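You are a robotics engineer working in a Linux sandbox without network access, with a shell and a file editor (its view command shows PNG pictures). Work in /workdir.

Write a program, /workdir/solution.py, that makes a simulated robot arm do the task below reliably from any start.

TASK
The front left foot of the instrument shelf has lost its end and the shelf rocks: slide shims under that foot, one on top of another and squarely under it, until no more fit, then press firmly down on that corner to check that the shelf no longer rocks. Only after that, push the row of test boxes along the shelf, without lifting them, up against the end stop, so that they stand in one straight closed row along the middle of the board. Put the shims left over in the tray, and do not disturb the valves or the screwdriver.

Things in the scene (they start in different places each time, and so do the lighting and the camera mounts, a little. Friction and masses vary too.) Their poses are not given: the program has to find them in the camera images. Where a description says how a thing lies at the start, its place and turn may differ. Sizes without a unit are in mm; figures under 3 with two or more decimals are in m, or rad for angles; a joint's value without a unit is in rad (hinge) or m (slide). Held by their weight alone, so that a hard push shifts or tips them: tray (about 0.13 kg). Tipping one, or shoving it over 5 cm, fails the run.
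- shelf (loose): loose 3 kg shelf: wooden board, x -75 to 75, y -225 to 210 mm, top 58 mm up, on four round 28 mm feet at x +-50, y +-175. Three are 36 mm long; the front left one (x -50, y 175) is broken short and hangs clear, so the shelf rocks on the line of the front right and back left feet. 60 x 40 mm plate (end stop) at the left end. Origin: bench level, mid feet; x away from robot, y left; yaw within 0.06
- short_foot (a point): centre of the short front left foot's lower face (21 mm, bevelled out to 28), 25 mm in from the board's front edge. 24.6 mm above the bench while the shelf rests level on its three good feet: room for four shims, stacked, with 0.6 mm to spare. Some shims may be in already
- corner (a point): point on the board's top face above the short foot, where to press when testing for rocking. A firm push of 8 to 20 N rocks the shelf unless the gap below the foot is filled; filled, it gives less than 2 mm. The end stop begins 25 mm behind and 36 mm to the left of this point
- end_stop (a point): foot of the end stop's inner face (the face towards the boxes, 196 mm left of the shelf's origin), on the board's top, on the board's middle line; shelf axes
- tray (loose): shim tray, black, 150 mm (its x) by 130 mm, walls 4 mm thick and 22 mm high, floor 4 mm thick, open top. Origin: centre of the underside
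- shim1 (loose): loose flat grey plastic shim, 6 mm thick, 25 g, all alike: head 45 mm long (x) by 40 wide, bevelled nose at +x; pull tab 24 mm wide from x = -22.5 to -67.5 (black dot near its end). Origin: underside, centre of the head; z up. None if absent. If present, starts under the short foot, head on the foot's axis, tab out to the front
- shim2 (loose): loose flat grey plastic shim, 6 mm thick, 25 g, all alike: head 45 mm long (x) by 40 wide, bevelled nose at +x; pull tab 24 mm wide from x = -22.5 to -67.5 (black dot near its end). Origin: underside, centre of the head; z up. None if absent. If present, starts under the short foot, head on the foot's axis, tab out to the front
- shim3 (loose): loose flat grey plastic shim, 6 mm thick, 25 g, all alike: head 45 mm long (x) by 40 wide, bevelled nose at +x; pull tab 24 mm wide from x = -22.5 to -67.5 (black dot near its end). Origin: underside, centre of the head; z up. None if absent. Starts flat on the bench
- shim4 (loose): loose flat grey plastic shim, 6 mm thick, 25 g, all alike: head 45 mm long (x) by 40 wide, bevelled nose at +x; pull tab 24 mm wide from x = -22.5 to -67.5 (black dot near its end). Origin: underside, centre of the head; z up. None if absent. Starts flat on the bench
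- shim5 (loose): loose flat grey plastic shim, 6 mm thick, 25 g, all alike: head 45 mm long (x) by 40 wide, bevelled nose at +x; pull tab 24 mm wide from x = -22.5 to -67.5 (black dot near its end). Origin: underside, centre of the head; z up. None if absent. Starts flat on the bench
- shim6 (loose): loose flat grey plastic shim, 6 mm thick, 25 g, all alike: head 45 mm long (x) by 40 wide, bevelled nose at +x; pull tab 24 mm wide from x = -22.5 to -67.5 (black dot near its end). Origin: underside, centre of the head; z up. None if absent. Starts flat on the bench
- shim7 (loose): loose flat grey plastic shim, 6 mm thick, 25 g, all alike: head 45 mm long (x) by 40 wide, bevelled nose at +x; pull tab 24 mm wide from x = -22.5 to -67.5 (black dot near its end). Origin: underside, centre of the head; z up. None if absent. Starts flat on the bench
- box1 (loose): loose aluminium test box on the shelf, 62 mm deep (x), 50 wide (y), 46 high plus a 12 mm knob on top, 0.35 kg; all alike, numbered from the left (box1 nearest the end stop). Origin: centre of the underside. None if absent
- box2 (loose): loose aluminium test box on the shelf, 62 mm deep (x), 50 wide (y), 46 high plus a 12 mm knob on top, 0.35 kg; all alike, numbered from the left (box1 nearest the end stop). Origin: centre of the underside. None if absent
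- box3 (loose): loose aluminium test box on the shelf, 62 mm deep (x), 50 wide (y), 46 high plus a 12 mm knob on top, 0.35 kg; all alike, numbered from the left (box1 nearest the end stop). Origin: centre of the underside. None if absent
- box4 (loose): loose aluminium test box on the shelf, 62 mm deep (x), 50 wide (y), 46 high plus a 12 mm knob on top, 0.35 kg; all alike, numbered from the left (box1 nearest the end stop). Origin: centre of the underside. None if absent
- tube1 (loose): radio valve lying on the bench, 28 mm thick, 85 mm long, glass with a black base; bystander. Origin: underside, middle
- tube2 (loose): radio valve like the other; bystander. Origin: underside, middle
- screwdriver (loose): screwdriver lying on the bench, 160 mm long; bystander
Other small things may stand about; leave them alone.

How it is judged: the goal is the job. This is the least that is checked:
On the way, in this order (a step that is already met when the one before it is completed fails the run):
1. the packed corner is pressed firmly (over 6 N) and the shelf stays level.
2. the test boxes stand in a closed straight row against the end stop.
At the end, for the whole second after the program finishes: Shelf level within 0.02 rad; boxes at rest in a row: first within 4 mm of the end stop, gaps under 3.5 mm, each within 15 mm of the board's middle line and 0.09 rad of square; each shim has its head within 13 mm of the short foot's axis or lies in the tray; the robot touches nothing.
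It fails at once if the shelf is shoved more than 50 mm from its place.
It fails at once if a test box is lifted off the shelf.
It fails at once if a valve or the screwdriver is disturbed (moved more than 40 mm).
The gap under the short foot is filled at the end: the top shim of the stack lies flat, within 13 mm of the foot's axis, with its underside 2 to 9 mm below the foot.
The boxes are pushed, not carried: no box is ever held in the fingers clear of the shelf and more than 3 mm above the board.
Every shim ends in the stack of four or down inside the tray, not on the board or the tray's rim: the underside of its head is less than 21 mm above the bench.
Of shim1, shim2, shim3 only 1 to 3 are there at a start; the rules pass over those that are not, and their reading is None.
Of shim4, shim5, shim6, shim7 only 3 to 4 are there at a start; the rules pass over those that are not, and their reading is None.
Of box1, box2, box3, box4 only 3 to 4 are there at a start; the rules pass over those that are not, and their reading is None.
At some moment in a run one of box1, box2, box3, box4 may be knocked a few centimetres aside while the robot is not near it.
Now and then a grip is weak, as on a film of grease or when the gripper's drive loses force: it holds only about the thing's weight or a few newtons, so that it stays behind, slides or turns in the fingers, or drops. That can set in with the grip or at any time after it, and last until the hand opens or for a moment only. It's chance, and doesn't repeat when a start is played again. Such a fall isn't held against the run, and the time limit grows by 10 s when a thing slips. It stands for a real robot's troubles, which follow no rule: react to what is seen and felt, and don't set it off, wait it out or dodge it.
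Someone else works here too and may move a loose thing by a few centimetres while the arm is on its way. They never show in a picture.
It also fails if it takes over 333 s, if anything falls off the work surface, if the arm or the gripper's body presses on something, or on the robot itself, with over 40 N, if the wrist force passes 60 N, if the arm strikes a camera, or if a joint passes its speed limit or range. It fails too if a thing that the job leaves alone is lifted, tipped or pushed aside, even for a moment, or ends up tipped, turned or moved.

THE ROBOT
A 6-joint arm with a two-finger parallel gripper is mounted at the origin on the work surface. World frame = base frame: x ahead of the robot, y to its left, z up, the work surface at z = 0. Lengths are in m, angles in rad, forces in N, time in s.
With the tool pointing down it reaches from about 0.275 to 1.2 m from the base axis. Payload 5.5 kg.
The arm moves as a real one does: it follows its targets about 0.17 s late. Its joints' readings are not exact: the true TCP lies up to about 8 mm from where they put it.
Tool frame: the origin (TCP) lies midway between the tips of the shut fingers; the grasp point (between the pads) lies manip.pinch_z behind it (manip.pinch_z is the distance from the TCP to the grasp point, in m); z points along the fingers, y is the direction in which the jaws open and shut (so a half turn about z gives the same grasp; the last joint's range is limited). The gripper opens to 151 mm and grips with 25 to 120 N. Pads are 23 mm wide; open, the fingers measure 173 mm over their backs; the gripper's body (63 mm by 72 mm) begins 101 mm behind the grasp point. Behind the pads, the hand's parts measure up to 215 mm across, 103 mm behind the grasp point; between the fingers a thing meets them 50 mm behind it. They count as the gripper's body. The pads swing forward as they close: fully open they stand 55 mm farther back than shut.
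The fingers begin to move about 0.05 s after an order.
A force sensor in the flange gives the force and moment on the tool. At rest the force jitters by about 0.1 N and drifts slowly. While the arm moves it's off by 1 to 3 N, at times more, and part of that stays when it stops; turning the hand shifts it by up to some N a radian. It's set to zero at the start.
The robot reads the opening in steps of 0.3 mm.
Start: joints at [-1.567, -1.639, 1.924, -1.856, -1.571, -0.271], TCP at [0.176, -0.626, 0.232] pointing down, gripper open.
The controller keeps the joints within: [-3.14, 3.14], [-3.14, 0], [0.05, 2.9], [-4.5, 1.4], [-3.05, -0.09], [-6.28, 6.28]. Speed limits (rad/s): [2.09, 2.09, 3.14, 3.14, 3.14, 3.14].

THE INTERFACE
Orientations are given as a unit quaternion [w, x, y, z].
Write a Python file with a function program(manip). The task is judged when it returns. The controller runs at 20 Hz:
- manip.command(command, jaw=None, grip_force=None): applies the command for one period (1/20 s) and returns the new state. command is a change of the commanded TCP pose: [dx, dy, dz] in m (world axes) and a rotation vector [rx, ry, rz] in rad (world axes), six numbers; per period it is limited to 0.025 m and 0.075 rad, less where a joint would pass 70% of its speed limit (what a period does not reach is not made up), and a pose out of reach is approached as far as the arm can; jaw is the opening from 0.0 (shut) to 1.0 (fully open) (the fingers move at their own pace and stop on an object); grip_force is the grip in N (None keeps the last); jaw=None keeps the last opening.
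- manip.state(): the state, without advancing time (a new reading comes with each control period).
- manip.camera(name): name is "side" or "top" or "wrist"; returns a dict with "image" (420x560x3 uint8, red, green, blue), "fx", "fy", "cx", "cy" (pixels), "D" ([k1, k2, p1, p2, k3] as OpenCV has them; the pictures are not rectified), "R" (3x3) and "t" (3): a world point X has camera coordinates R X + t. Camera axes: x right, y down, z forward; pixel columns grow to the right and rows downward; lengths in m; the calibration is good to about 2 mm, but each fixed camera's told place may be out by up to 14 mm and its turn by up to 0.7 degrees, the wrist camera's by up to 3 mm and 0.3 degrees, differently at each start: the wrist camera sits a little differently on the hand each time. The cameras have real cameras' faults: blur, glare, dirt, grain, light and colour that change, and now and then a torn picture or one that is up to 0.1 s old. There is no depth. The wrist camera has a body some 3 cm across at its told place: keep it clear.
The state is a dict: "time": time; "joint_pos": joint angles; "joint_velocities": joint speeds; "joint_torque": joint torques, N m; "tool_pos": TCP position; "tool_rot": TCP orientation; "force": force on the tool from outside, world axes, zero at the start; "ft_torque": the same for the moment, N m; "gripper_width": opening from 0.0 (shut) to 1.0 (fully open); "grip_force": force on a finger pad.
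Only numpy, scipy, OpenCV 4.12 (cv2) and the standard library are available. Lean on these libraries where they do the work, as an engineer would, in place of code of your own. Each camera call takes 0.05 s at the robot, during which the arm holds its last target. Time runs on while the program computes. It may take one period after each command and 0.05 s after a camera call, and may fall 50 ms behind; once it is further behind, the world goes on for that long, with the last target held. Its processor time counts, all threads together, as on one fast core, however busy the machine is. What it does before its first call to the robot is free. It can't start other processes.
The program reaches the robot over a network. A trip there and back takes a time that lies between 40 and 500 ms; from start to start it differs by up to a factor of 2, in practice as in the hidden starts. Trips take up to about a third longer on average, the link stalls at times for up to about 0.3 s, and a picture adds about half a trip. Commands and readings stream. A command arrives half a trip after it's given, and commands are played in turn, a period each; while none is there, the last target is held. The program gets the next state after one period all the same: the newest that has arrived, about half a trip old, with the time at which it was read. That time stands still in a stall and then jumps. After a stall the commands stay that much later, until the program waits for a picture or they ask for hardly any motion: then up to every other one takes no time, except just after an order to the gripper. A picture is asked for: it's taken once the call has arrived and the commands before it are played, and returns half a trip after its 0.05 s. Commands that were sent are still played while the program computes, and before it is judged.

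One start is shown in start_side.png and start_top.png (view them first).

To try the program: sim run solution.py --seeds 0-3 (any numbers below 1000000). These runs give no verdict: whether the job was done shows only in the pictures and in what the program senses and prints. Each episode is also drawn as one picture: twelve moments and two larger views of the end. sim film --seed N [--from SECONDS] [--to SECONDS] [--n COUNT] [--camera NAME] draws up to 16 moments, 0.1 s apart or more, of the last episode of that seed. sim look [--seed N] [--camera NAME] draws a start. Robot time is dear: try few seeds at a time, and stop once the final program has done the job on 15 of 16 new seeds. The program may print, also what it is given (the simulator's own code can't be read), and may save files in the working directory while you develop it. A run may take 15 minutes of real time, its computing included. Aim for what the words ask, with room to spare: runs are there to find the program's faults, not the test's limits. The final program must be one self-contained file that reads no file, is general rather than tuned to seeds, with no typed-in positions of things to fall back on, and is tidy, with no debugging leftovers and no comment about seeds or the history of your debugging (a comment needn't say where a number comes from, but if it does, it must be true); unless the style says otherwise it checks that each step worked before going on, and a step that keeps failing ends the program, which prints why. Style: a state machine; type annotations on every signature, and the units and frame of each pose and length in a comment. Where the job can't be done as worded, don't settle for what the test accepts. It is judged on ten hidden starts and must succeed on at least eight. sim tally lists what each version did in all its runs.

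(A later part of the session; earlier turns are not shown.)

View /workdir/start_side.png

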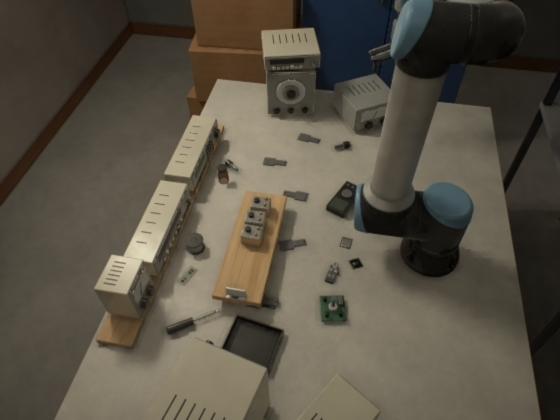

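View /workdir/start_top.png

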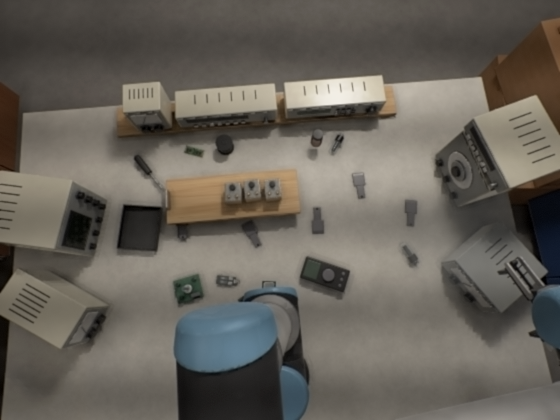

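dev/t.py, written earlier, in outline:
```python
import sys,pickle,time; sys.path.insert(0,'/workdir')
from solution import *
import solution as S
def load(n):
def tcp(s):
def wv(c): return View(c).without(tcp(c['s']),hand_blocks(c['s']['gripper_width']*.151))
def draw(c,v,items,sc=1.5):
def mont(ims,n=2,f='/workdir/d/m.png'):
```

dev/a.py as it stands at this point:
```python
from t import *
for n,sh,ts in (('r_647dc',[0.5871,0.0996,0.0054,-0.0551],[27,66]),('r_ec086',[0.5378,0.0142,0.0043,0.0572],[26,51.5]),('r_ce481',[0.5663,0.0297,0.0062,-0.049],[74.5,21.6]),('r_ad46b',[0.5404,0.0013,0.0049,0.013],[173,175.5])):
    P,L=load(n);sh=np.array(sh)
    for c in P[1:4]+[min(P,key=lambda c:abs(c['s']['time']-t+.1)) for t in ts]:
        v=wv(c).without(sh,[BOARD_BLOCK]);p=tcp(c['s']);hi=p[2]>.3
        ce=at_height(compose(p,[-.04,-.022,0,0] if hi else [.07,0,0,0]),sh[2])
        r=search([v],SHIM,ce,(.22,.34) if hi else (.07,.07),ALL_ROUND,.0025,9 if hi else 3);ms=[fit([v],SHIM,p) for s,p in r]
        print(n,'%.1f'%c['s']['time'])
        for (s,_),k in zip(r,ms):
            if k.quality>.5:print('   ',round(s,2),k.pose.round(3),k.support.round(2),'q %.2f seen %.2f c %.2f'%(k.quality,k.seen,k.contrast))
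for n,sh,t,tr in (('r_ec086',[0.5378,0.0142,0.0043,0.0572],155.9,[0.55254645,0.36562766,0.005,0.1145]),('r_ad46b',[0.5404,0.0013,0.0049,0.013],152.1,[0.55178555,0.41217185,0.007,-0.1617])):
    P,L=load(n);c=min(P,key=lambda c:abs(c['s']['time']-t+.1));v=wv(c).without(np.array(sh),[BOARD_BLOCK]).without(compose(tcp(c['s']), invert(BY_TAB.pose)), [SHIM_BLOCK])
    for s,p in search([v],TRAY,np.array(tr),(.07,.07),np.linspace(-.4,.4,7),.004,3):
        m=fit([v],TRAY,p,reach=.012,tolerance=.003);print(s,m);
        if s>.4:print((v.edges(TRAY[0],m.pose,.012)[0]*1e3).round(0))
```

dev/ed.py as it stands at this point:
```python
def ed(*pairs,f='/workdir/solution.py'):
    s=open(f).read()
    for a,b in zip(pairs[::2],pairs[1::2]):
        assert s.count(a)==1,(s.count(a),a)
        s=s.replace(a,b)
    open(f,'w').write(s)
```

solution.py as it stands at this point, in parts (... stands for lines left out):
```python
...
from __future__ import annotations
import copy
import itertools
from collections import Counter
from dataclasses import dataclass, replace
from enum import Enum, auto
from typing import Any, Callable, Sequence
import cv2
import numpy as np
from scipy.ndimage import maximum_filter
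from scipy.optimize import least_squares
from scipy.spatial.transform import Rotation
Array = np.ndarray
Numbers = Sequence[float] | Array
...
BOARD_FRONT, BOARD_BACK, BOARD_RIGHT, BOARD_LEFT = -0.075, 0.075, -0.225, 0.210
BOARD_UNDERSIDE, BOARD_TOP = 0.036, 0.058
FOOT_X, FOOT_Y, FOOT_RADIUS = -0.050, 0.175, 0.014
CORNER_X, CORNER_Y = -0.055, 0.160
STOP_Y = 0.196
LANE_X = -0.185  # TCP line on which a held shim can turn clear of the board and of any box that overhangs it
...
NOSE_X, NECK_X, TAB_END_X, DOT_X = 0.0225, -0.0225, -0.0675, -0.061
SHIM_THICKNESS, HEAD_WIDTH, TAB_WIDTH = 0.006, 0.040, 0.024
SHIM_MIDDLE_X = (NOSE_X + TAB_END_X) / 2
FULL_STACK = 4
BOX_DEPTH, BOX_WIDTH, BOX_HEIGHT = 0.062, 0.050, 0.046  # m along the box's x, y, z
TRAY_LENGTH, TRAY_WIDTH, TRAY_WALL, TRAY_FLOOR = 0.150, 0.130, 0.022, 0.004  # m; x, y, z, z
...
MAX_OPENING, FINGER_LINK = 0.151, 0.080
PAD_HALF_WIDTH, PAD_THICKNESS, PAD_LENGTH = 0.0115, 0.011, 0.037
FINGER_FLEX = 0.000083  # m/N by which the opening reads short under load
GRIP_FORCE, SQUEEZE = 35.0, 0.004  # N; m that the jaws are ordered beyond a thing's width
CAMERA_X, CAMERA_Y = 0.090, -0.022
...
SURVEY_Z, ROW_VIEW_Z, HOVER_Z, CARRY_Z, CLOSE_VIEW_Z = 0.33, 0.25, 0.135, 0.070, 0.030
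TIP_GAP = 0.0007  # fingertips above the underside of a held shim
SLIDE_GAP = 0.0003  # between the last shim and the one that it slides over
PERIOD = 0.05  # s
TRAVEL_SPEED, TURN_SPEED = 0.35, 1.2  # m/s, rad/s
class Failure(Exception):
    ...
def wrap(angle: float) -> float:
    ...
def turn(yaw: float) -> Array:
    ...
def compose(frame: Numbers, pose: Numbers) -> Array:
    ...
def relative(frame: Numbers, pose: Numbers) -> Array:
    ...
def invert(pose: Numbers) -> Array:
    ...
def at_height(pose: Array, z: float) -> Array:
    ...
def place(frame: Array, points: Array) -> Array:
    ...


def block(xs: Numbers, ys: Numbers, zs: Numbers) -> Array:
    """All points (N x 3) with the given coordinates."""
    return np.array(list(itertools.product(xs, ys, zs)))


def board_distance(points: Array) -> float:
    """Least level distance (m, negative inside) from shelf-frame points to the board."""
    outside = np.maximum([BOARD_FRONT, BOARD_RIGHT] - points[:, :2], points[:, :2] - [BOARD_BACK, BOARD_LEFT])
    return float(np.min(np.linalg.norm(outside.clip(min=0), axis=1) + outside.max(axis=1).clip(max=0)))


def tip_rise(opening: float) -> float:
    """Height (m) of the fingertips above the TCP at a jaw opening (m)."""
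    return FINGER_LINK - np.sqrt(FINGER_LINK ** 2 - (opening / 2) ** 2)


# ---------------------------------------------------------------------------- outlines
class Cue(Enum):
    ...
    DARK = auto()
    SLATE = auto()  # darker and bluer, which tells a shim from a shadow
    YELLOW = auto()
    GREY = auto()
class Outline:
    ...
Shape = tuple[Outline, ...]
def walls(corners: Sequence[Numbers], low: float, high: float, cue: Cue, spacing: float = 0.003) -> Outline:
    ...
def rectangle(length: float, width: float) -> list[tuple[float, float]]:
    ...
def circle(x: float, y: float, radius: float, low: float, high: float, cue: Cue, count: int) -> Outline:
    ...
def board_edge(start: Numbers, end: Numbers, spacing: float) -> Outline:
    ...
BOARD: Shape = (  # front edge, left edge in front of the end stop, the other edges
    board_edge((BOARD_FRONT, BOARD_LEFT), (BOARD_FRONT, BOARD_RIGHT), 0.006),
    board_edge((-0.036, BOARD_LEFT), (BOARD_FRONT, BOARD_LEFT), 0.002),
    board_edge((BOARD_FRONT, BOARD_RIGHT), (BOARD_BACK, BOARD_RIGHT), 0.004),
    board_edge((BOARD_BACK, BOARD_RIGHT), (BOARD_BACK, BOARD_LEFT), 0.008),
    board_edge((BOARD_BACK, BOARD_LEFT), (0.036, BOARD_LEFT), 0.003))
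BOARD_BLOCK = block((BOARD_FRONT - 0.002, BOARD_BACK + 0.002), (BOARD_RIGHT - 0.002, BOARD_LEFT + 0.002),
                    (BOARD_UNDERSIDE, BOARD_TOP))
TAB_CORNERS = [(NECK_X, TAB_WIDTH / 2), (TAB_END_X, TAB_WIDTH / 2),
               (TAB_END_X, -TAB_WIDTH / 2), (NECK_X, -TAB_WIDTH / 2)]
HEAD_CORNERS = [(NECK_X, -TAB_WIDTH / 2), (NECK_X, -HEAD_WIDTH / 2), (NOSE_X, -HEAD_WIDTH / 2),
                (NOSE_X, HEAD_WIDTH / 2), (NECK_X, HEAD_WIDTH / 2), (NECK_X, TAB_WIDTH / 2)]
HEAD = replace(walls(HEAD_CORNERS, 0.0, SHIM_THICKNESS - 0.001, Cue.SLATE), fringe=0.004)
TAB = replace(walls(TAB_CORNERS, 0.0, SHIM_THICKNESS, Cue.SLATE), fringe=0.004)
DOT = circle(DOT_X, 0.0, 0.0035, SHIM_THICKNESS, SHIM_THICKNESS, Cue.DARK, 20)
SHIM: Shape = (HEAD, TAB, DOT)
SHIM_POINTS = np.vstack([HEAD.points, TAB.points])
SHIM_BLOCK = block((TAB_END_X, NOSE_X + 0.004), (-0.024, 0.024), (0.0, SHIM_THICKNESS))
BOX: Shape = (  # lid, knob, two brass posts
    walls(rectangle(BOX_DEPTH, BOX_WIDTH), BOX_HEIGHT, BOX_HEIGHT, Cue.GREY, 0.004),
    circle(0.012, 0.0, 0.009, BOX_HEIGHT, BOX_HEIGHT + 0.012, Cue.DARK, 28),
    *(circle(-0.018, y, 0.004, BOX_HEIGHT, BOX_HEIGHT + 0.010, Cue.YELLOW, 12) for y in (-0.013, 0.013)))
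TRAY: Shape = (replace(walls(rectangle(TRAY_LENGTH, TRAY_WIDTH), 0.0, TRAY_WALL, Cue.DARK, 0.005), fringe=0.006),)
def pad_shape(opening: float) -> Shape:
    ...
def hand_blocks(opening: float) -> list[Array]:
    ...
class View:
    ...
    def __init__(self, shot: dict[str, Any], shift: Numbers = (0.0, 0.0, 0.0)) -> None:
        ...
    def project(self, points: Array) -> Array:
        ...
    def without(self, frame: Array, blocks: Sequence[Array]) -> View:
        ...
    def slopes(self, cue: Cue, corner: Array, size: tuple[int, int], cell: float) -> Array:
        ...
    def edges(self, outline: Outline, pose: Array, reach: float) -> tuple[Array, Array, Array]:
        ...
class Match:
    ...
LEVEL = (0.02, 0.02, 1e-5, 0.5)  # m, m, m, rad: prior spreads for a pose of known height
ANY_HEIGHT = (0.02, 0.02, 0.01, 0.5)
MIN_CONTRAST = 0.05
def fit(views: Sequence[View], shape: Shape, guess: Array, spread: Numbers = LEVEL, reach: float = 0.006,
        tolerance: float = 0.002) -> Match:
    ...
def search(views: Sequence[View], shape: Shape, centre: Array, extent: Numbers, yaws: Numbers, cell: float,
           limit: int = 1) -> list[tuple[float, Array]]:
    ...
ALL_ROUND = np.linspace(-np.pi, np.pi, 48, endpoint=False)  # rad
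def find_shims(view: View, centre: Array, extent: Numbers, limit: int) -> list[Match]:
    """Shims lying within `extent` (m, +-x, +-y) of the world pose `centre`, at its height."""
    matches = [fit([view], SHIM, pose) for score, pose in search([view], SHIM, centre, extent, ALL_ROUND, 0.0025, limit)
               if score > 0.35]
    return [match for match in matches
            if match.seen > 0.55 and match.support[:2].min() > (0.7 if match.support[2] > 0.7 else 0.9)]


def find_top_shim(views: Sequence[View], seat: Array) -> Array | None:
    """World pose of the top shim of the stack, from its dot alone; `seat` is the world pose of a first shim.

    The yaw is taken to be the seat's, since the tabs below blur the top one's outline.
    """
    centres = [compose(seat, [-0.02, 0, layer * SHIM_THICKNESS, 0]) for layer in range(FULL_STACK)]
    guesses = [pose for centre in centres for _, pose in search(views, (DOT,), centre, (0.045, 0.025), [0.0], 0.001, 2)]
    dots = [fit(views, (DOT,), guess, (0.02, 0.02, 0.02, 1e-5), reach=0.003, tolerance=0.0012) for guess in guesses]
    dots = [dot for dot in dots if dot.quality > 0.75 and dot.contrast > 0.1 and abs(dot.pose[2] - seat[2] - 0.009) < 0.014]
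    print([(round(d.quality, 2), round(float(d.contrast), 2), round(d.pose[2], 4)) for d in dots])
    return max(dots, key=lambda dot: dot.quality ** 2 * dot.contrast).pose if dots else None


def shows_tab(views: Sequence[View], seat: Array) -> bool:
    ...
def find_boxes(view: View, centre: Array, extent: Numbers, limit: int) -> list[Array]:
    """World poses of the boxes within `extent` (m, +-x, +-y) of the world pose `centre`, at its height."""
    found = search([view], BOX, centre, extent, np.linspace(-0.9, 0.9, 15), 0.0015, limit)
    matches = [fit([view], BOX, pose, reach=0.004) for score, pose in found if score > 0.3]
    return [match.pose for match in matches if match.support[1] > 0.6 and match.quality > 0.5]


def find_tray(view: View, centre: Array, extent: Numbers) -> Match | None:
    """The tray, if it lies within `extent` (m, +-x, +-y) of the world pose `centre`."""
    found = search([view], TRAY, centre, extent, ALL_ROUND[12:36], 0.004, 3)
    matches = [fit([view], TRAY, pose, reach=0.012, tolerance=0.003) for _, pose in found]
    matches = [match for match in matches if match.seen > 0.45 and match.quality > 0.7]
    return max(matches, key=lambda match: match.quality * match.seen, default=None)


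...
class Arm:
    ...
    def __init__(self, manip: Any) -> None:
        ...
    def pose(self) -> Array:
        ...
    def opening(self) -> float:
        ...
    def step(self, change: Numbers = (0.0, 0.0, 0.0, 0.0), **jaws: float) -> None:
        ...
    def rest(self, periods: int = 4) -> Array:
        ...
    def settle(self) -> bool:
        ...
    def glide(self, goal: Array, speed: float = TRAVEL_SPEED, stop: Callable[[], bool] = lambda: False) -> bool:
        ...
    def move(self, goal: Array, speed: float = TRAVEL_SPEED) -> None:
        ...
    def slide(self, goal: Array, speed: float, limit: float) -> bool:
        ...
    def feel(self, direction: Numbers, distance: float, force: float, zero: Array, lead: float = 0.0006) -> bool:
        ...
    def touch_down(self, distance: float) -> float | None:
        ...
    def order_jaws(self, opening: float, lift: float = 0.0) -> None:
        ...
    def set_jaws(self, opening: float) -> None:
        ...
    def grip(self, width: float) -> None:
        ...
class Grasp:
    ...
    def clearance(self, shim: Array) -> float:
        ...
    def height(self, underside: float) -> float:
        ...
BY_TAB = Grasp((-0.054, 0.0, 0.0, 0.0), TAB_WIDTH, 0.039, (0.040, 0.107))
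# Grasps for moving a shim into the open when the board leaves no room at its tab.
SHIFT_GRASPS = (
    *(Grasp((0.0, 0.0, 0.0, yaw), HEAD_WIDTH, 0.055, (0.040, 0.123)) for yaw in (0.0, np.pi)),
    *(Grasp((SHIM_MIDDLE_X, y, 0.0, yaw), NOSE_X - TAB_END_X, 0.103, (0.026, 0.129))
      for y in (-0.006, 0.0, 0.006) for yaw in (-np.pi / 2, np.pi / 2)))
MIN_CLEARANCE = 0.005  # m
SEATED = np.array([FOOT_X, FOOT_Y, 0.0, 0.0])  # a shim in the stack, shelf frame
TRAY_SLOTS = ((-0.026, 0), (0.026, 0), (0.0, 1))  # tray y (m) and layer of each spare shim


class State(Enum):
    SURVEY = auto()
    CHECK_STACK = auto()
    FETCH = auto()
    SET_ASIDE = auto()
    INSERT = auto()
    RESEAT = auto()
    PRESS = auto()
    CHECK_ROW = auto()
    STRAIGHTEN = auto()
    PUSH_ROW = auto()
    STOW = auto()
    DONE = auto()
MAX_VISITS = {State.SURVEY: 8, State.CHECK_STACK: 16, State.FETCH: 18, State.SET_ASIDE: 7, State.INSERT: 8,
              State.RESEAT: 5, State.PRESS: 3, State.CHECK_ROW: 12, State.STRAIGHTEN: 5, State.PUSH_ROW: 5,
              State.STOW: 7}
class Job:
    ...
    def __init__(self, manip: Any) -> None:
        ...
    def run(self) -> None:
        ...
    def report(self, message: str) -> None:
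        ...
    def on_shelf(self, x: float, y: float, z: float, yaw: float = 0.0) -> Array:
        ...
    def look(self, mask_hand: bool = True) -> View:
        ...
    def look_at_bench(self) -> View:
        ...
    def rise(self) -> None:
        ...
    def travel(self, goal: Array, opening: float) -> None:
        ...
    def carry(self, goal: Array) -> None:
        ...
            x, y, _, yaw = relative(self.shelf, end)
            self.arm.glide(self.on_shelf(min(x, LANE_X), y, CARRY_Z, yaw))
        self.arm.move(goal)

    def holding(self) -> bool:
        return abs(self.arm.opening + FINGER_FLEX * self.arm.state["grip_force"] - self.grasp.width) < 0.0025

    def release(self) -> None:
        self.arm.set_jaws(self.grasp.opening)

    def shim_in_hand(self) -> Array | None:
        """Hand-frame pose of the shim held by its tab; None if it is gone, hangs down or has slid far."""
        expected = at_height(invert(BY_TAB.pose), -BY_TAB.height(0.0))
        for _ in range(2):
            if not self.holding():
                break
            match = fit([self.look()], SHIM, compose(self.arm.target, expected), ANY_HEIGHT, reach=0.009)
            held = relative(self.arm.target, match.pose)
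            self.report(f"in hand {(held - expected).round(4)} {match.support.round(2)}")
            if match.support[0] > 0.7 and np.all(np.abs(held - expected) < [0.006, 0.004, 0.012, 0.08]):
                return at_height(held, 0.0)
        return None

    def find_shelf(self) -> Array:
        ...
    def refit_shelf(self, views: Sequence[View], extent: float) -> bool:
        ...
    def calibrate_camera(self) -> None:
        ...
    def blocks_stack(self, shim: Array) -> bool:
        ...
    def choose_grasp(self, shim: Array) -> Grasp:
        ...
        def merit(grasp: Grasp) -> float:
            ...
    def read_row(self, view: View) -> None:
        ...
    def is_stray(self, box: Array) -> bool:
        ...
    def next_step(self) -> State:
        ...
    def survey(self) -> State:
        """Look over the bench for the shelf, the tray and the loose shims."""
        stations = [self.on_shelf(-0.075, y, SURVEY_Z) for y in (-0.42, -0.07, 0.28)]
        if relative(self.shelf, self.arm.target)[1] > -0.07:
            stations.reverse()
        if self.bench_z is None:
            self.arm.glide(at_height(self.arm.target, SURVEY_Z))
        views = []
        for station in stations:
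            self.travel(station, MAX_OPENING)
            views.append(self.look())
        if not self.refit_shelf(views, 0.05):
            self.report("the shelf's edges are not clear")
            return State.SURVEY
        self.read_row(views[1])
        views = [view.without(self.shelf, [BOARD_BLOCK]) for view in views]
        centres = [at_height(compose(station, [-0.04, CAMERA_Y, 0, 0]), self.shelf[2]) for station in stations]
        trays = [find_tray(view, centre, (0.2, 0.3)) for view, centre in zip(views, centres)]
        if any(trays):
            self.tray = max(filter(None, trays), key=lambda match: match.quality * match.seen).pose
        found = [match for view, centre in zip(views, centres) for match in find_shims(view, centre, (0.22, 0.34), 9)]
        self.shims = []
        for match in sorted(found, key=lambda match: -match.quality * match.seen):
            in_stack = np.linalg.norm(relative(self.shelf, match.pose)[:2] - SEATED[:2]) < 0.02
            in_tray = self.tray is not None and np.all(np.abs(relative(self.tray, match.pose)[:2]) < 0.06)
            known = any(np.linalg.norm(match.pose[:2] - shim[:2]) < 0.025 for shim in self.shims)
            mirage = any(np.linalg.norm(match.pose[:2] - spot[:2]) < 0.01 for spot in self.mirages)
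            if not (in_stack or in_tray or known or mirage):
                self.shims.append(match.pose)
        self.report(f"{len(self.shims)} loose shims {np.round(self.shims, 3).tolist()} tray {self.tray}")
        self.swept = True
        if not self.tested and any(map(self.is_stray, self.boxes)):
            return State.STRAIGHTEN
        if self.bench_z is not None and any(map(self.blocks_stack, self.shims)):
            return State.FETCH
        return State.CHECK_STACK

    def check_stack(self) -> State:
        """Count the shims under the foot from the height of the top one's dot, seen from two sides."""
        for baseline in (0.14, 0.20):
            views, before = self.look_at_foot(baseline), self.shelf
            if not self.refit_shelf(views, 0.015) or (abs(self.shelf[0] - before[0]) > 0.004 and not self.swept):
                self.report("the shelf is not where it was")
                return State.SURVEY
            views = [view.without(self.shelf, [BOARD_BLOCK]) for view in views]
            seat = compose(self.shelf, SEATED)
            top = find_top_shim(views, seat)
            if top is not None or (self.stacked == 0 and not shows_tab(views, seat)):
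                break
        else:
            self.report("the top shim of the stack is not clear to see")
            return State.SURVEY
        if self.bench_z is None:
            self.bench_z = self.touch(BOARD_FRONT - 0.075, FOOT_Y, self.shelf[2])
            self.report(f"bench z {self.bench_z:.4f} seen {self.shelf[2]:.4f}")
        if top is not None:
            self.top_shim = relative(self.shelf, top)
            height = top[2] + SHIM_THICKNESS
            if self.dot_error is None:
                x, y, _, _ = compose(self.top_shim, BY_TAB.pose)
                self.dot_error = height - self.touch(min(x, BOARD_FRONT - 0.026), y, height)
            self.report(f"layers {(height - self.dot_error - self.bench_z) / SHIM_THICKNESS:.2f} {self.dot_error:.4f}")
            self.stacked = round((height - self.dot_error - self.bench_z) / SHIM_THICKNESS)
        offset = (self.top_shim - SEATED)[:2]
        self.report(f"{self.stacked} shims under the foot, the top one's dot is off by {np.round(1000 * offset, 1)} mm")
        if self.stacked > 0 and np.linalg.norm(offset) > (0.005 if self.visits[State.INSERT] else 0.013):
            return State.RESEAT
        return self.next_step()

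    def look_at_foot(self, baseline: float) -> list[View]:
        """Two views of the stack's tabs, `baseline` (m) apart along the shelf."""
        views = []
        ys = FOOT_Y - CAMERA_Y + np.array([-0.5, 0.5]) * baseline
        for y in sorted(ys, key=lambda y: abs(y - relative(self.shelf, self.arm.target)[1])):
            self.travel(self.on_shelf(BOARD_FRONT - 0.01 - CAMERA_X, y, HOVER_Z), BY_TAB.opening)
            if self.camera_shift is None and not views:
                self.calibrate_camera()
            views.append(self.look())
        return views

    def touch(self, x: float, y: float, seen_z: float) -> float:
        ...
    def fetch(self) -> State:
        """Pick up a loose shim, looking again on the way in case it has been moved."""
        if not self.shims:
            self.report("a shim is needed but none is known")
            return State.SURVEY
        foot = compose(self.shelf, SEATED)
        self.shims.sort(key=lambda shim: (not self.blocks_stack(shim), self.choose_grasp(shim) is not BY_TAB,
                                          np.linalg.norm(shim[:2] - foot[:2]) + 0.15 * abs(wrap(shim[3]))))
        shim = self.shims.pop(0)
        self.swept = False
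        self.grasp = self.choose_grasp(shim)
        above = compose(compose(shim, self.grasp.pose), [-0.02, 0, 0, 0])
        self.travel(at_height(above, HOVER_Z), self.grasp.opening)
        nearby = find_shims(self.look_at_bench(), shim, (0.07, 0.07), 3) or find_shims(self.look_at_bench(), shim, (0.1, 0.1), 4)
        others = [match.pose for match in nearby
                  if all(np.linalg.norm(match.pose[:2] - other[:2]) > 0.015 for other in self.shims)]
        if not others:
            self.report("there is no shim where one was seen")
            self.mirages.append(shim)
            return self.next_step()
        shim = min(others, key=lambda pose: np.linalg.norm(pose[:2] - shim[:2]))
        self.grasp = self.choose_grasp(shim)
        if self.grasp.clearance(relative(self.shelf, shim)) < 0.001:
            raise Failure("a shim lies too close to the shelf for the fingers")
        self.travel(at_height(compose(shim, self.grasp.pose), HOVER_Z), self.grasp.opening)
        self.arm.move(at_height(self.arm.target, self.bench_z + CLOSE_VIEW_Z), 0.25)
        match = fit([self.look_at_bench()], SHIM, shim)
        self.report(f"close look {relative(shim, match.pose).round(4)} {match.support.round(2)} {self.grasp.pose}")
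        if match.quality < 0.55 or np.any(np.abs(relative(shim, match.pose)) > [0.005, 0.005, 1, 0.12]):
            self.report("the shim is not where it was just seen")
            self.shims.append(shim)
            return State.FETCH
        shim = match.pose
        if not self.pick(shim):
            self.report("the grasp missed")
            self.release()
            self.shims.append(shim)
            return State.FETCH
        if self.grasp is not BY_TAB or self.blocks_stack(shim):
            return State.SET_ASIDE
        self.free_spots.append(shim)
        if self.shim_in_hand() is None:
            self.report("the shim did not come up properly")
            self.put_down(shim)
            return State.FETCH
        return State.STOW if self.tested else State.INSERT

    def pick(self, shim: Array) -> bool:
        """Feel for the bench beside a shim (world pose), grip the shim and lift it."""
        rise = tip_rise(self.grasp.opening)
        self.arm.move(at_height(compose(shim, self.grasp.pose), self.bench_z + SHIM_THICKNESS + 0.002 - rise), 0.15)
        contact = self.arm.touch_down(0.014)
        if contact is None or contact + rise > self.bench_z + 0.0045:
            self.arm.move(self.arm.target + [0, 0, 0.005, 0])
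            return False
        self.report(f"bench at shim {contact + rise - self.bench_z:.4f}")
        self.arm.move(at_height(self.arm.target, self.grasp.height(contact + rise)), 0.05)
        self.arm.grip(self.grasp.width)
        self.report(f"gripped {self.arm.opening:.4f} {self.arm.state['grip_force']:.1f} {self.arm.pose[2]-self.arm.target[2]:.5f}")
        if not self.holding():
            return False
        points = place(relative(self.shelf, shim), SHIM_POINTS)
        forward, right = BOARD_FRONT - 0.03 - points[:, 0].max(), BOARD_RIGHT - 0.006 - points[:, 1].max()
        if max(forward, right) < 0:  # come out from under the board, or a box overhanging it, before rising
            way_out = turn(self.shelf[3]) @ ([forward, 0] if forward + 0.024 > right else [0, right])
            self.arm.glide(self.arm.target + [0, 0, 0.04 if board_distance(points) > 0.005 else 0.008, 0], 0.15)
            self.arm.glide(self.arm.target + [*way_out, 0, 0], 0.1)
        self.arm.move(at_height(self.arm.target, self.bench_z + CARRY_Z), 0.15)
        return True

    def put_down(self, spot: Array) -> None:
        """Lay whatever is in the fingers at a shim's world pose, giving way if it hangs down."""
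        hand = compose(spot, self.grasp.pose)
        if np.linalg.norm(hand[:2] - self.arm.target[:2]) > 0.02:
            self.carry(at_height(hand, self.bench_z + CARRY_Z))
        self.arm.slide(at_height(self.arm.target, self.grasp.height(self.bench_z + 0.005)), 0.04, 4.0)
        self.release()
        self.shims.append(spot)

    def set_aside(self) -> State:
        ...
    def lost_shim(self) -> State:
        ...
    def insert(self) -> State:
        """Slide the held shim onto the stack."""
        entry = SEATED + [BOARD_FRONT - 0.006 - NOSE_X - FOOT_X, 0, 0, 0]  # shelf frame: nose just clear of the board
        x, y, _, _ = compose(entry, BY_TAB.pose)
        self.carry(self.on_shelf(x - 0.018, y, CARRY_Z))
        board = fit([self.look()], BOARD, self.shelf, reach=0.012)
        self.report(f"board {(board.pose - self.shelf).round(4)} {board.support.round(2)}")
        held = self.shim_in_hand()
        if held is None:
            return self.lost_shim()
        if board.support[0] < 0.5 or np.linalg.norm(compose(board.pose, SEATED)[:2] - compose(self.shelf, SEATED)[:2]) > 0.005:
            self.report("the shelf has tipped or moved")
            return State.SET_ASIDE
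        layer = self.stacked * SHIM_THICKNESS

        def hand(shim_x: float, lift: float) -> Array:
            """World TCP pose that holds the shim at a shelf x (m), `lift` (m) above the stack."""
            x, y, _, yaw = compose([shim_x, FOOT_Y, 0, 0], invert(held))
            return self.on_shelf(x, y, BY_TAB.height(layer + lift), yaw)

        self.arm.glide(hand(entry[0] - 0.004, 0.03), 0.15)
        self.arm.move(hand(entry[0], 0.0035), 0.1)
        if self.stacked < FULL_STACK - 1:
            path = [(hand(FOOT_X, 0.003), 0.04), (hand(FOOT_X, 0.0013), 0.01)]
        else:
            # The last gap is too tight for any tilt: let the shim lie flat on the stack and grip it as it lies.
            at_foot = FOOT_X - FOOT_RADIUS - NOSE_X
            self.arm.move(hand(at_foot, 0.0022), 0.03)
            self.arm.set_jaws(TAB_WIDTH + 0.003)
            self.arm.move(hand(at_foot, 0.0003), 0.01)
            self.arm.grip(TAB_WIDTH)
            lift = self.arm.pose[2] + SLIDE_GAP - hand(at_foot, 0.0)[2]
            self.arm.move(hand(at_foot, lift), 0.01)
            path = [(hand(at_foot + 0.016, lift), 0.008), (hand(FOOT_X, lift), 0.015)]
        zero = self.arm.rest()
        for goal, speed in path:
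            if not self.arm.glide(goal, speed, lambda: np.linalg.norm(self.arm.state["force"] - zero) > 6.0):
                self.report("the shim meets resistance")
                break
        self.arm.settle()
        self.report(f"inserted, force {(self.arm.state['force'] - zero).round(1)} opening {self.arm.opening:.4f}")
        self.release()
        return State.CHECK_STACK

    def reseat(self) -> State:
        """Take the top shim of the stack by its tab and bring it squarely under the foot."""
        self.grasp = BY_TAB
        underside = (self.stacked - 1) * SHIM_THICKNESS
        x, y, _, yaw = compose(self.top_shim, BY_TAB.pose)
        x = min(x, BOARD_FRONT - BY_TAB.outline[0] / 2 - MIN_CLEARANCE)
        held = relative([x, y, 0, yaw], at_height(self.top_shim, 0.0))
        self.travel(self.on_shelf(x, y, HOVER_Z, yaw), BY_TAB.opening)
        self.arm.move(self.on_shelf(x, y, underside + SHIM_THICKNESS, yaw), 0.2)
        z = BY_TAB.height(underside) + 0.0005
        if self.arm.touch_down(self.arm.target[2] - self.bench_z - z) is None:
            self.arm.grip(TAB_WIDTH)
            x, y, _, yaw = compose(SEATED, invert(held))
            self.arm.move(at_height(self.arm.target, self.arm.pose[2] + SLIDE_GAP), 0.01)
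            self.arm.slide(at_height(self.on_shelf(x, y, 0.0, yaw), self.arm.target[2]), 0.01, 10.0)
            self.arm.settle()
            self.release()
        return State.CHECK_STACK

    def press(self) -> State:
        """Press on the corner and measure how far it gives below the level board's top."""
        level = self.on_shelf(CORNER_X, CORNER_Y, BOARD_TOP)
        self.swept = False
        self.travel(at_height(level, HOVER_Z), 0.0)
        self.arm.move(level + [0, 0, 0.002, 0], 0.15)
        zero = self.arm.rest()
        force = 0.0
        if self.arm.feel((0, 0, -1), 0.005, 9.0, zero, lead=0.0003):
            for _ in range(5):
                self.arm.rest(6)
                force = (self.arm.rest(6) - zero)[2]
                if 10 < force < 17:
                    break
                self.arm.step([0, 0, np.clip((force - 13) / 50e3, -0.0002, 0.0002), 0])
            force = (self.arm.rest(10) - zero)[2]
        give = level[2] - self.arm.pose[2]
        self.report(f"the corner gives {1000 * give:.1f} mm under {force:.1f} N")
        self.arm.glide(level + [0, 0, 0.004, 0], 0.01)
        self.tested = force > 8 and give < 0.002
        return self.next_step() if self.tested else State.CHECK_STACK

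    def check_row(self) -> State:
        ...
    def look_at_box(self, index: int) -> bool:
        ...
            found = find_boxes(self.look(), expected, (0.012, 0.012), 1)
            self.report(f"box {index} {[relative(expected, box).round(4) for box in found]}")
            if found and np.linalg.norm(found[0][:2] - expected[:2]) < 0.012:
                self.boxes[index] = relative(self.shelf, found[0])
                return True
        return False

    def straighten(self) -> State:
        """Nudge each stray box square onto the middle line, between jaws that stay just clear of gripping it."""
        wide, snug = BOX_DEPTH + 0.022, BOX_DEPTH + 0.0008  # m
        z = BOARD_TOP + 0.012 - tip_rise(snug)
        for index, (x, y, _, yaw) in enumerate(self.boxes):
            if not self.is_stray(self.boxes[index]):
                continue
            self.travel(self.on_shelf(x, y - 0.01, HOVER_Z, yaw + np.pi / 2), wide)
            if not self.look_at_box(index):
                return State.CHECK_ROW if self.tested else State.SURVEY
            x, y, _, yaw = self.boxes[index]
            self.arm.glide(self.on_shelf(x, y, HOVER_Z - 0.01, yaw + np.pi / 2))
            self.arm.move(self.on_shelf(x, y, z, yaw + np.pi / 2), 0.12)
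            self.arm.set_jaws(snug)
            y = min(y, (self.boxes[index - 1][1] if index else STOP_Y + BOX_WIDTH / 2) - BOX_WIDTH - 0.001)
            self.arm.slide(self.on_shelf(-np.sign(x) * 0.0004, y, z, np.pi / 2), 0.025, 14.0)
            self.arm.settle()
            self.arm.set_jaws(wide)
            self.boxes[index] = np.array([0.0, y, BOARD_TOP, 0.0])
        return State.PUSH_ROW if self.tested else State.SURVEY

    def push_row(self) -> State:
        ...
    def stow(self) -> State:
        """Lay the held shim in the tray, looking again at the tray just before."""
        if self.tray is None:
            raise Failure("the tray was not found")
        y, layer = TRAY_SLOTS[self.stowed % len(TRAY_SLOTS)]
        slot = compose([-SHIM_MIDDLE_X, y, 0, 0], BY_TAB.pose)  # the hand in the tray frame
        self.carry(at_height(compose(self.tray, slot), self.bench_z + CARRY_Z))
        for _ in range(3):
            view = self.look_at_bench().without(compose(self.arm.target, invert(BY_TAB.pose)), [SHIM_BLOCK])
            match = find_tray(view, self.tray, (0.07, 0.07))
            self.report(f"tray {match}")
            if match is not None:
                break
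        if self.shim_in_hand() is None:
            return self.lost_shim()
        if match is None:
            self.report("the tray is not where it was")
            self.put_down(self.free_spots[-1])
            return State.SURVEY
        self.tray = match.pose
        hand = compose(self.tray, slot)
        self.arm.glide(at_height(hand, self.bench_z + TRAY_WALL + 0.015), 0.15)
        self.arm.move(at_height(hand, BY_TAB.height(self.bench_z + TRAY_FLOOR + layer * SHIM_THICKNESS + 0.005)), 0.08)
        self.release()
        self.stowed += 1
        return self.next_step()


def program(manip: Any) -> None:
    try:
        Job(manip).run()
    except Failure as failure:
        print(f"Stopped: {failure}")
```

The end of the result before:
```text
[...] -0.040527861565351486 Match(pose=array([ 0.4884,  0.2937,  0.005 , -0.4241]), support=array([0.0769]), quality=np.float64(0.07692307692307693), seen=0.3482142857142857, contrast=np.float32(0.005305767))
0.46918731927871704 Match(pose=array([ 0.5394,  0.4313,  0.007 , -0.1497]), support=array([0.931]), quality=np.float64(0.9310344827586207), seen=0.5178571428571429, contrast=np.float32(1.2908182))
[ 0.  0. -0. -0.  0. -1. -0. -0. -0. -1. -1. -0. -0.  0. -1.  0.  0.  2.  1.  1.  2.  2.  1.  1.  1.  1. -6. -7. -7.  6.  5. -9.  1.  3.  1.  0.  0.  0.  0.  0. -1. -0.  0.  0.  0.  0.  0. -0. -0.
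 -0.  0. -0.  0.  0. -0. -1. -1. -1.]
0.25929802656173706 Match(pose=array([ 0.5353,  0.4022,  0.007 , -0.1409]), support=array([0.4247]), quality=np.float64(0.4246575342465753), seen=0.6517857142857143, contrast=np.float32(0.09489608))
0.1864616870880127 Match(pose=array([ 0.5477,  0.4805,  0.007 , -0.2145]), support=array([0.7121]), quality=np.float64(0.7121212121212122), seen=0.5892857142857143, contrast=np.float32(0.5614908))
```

```bash
cd /workdir/dev; cat > a.py <<'E'
from t import *
for n,ts in (('r_647dc',[39.7,77.3]),('r_ec086',[38.2,63.5,152]),('r_ce481',[32.3,60.1,89.5]),('r_ad46b',[35.1,58.5])):
    P,L=load(n)
    for t in ts:
        c=min(P,key=lambda c:abs(c['s']['time']-t+.1));v=wv(c);p=compose(tcp(c['s']),[.054,0,0,0])
        m=fit([v],(HEAD,TAB),p,ANY_HEIGHT,reach=.009);d=fit([v],(DOT,),m.pose,(.02,.02,1e-5,1e-5),reach=.003);m0=fit([v],(HEAD,),p,reach=.009);d0=fit([v],(DOT,),m0.pose,(.02,.02,1e-5,1e-5),reach=.003)
        print(n,relative(p,m.pose),m.support,relative(m.pose,d.pose)[:2],relative(m0.pose,d0.pose)[:2])
E
python3 a.py; python3 - <<'E'
from ed import ed
s=open('/workdir/solution.py').read()
def between(a,b): i=s.index(a); return s[i:s.index(b,i)]
ed(between('def board_distance','def tip_rise'),'''def distance_to(points: Array, low: Numbers, high: Numbers) -> float:
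    """Least level distance (m, negative inside) from points to the rectangle between two corners (m)."""
    outside = np.maximum(low - points[:, :2], points[:, :2] - high)
    return float(np.min(np.linalg.norm(outside.clip(min=0), axis=1) + outside.max(axis=1).clip(max=0)))


def board_distance(points: Array) -> float:
    """Least level distance (m) from shelf-frame points to the board."""
    return distance_to(points, (BOARD_FRONT, BOARD_RIGHT), (BOARD_BACK, BOARD_LEFT))


''',
between('    return [match for match in matches\n            if match.seen > 0.55','\n\ndef find_top'),
'''    return [match for match in matches if match.seen > 0.55 and match.support[:2].min() > 0.7 and match.quality > 0.77]
''',
between('def find_tray','\n\n# ------'),'''def find_tray(view: View, centre: Array, extent: Numbers, yaws: Numbers) -> Match | None:
    """The tray, if it lies within `extent` (m, +-x, +-y) and `yaws` of the world pose `centre`."""
    for score, pose in search([view], TRAY, centre, extent, yaws, 0.004, 3):
        match = fit([view], TRAY, pose, reach=0.01, tolerance=0.004)
        if score > 0.35 and match.seen > 0.45 and match.quality > 0.7:
            return match
    return None
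''',
'find_tray(view, centre, (0.2, 0.3))','find_tray(view, centre, (0.2, 0.3), ALL_ROUND[12:36])',
'''        if any(trays):
            self.tray = max(filter(None, trays), key=lambda match: match.quality * match.seen).pose''',
'''        if any(trays):
            self.tray = max(filter(None, trays), key=lambda match: match.quality * match.seen * match.contrast).pose''',
'''            mirage = any(np.linalg.norm(match.pose[:2] - spot[:2]) < 0.01 for spot in self.mirages)''',
'''            mirage = sum(np.linalg.norm(match.pose[:2] - spot[:2]) < 0.01 for spot in self.mirages) >= 2''',
between('        above = compose(compose(shim, self.grasp.pose)','        self.grasp = self.choose_grasp(shim)\n        if self.grasp.clearance'),
'''        shim = self.locate(shim)
        if shim is None:
            return self.next_step()
''',
'''    def pick(self''','''    def locate(self, shim: Array) -> Array | None:
        """From above, the world pose of the shim last seen at a world pose, or None if it is not about there."""
        hand = at_height(compose(shim, self.grasp.pose), HOVER_Z)
        for offset, extent in (([-0.02, 0, 0, 0], 0.07), ([-0.07, 0.04, 0.06, 0], 0.12)):  # m, hand frame; m
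            self.travel(compose(hand, offset), self.grasp.opening)
            found = [match.pose for match in find_shims(self.look_at_bench(), shim, (extent, extent), 5)
                     if all(np.linalg.norm(match.pose[:2] - other[:2]) > 0.015 for other in self.shims)]
            if found:
                return min(found, key=lambda pose: np.linalg.norm(pose[:2] - shim[:2]))
        self.report("there is no shim where one was seen")
        self.mirages.append(shim)
        return None

    def pick(self''',
'''            if match.support[0] > 0.7 and np.all''','''            if match.support[0] > 0.6 and np.all''',
'''            if not self.holding():
                break
            match''','''            if not self.holding_firmly():
                break
            match''',
'''    def release(self)''','''    def holding_firmly(self) -> bool:
        return self.holding() and self.arm.state["grip_force"] > GRIP_FORCE / 3

    def release(self)''',
'''        if not self.holding():
            return False
        points''','''        if not self.holding_firmly():
            return False
        points''',
'self.report("the grasp missed")','self.report("the grasp missed or is weak")',
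between('''            self.stacked = round((height''','''    def look_at_foot'''),'''            count = round((height - self.dot_error - self.bench_z) / SHIM_THICKNESS)
        offset = (self.top_shim - SEATED)[:2]
        self.report(f"{count} shims under the foot, the top one's dot is off by {np.round(1000 * offset, 1)} mm")
        if count < self.stacked and np.linalg.norm(offset) > 0.02:
            self.report("a shim has fallen off the stack")
            self.shims.append(at_height(top, self.shelf[2]))
            return State.FETCH
        expected, self.stacked = self.stacked, count
        if count < expected and not self.swept:
            return State.SURVEY
        if count > 0 and np.linalg.norm(offset) > (0.006 if self.visits[State.INSERT] else 0.013):
            return State.RESEAT
        return self.next_step()

''',
'''        if top is not None:
            self.top_shim''','''        count = 0
        if top is not None:
            self.top_shim''',
'(self.stacked == 0 and not shows_tab(views, seat))','(self.stacked <= 1 and not shows_tab(views, seat))',
'if count < self.stacked and np.linalg','if 0 < count < self.stacked and np.linalg',
'''        self.release()
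        return State.CHECK_STACK

    def reseat''','''        self.release()
        self.stacked += 1
        return State.CHECK_STACK

    def reseat''',
'level = self.on_shelf(CORNER_X, CORNER_Y, BOARD_TOP)','level = self.on_shelf(CORNER_X, CORNER_Y, BOARD_TOP, np.pi / 2)',
between('''            x, y, _, yaw = self.boxes[index]
            self.arm.glide''','''            self.arm.settle()
            self.arm.set_jaws(wide)'''),'''            x, y, _, _ = self.boxes[index]
            straddle = self.straddle(index, wide)
            if straddle is None:
                continue
            self.arm.glide(self.on_shelf(*at_height(compose(self.boxes[index], straddle), HOVER_Z - 0.01)))
            self.arm.move(at_height(self.arm.target, self.shelf_z + z), 0.12)
            self.arm.set_jaws(snug)
            y = min(y, (self.boxes[index - 1][1] if index else STOP_Y + BOX_WIDTH / 2) - BOX_WIDTH - 0.001)
            self.arm.slide(self.on_shelf(*compose([-np.sign(x) * 0.0004, y, z, 0], straddle)), 0.025, 14.0)
'''.replace('self.arm.move(at_height(self.arm.target, self.shelf_z + z), 0.12)','self.arm.move(self.on_shelf(*at_height(compose(self.boxes[index], straddle), z)), 0.12)'),
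'''    def straighten(self)''','''    def straddle(self, index: int, opening: float) -> Array | None:
        """A hand pose in a box's frame at which fingers that far apart (m) miss the other boxes."""
        ys = opening / 2 + np.linspace(0, PAD_THICKNESS + 0.008, 4)
        fingers = block(np.linspace(-PAD_HALF_WIDTH, PAD_HALF_WIDTH, 4), [*ys, *-ys], [0.0])
        half = np.array([BOX_DEPTH, BOX_WIDTH]) / 2
        for y in (0.0, 0.007, -0.007, 0.014, -0.014):
            hand = np.array([0.0, y, 0.0, np.pi / 2])
            if all(distance_to(place(relative(other, compose(self.boxes[index], hand)), fingers), -half, half) > 0.004
                   for other in self.boxes[:index] + self.boxes[index + 1:]):
                return hand
        return None

    def straighten(self)''',
'TRAY_SLOTS = ((-0.026, 0), (0.026, 0), (0.0, 1))','TRAY_SLOTS = ((-0.023, 0), (0.023, 0), (0.0, 1))',
between('''        if self.tray is None:
            raise''','''

def program'''),'''        if self.tray is None:
            return self.give_up_stowing("the tray was not seen")
        y, layer = TRAY_SLOTS[self.stowed % len(TRAY_SLOTS)]
        slot = compose([-SHIM_MIDDLE_X, y, 0, 0], BY_TAB.pose)  # the hand in the tray frame
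        for back in (0.025, 0.0):  # m, tray x
            self.carry(at_height(compose(self.tray, [slot[0] - back, 0, 0, 0]), self.bench_z + CARRY_Z))
            if not self.holding():
                return self.lost_shim()
            view = self.look_at_bench().without(compose(self.arm.target, invert(BY_TAB.pose)), [SHIM_BLOCK])
            match = find_tray(view, self.tray, (0.06, 0.06), np.linspace(-0.4, 0.4, 7))
            self.report(f"tray {match}")
            if match is not None:
                break
        else:
            return self.give_up_stowing("the tray is not where it was")
        self.tray = match.pose
        hand = compose(self.tray, slot)
        self.arm.glide(at_height(hand, self.bench_z + TRAY_WALL + 0.02), 0.15)
        self.arm.move(at_height(hand, self.bench_z + TRAY_WALL + 0.001), 0.08)
        if self.arm.touch_down(0.004) is not None:
            return self.give_up_stowing("the hand or the shim has met the tray's rim")
        if not self.holding():
            return self.lost_shim()
        underside = self.bench_z + TRAY_FLOOR + layer * SHIM_THICKNESS + 0.004
        self.arm.slide(at_height(hand, BY_TAB.height(underside)), 0.02, 4.0)
        self.arm.set_jaws(TAB_WIDTH + 0.007)
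        self.stowed += 1
        return self.next_step()

    def give_up_stowing(self, reason: str) -> State:
        self.report(reason)
        self.arm.glide(at_height(self.arm.target, self.bench_z + CARRY_Z), 0.15)
        return State.SET_ASIDE
''')
E

```

```text
r_647dc [-0.0015  0.0004 -0.0008  0.0007] [1. 1.] [-0.0022 -0.0002] [-0.0019 -0.0003]
r_647dc [-0.0016  0.0004 -0.001  -0.0002] [1. 1.] [-0.0023 -0.0002] [-0.0018 -0.0003]
r_ec086 [-0.0006  0.0031 -0.0004 -0.0012] [1. 1.] [-0.0016 -0.0005] [-0.0016 -0.0008]
r_ec086 [-0.0013  0.0031 -0.0006 -0.003 ] [1. 1.] [-0.002  -0.0006] [-0.0018 -0.0007]
r_ec086 [-0.0012  0.0033 -0.0001  0.0049] [1. 1.] [-0.0016 -0.0004] [-0.0016 -0.0004]
r_ce481 [-0.0003  0.0003 -0.0007  0.0027] [1. 1.] [-0.002  -0.0002] [-0.0018 -0.0001]
r_ce481 [-0.0003  0.0004 -0.001   0.0036] [1. 1.] [-0.0021 -0.0001] [-0.0017 -0.0003]
r_ce481 [-0.0004  0.0005 -0.0027 -0.0033] [1. 1.] [-0.0026 -0.0003] [-0.0015 -0.0003]
r_ad46b [ 0.0004  0.0016 -0.      0.0157] [0.9592 1.    ] [-0.0016  0.0001] [-0.0014  0.0002]
r_ad46b [0.0003 0.0016 0.0009 0.0142] [1. 1.] [-0.0017  0.    ] [-0.002 -0.   ]
```

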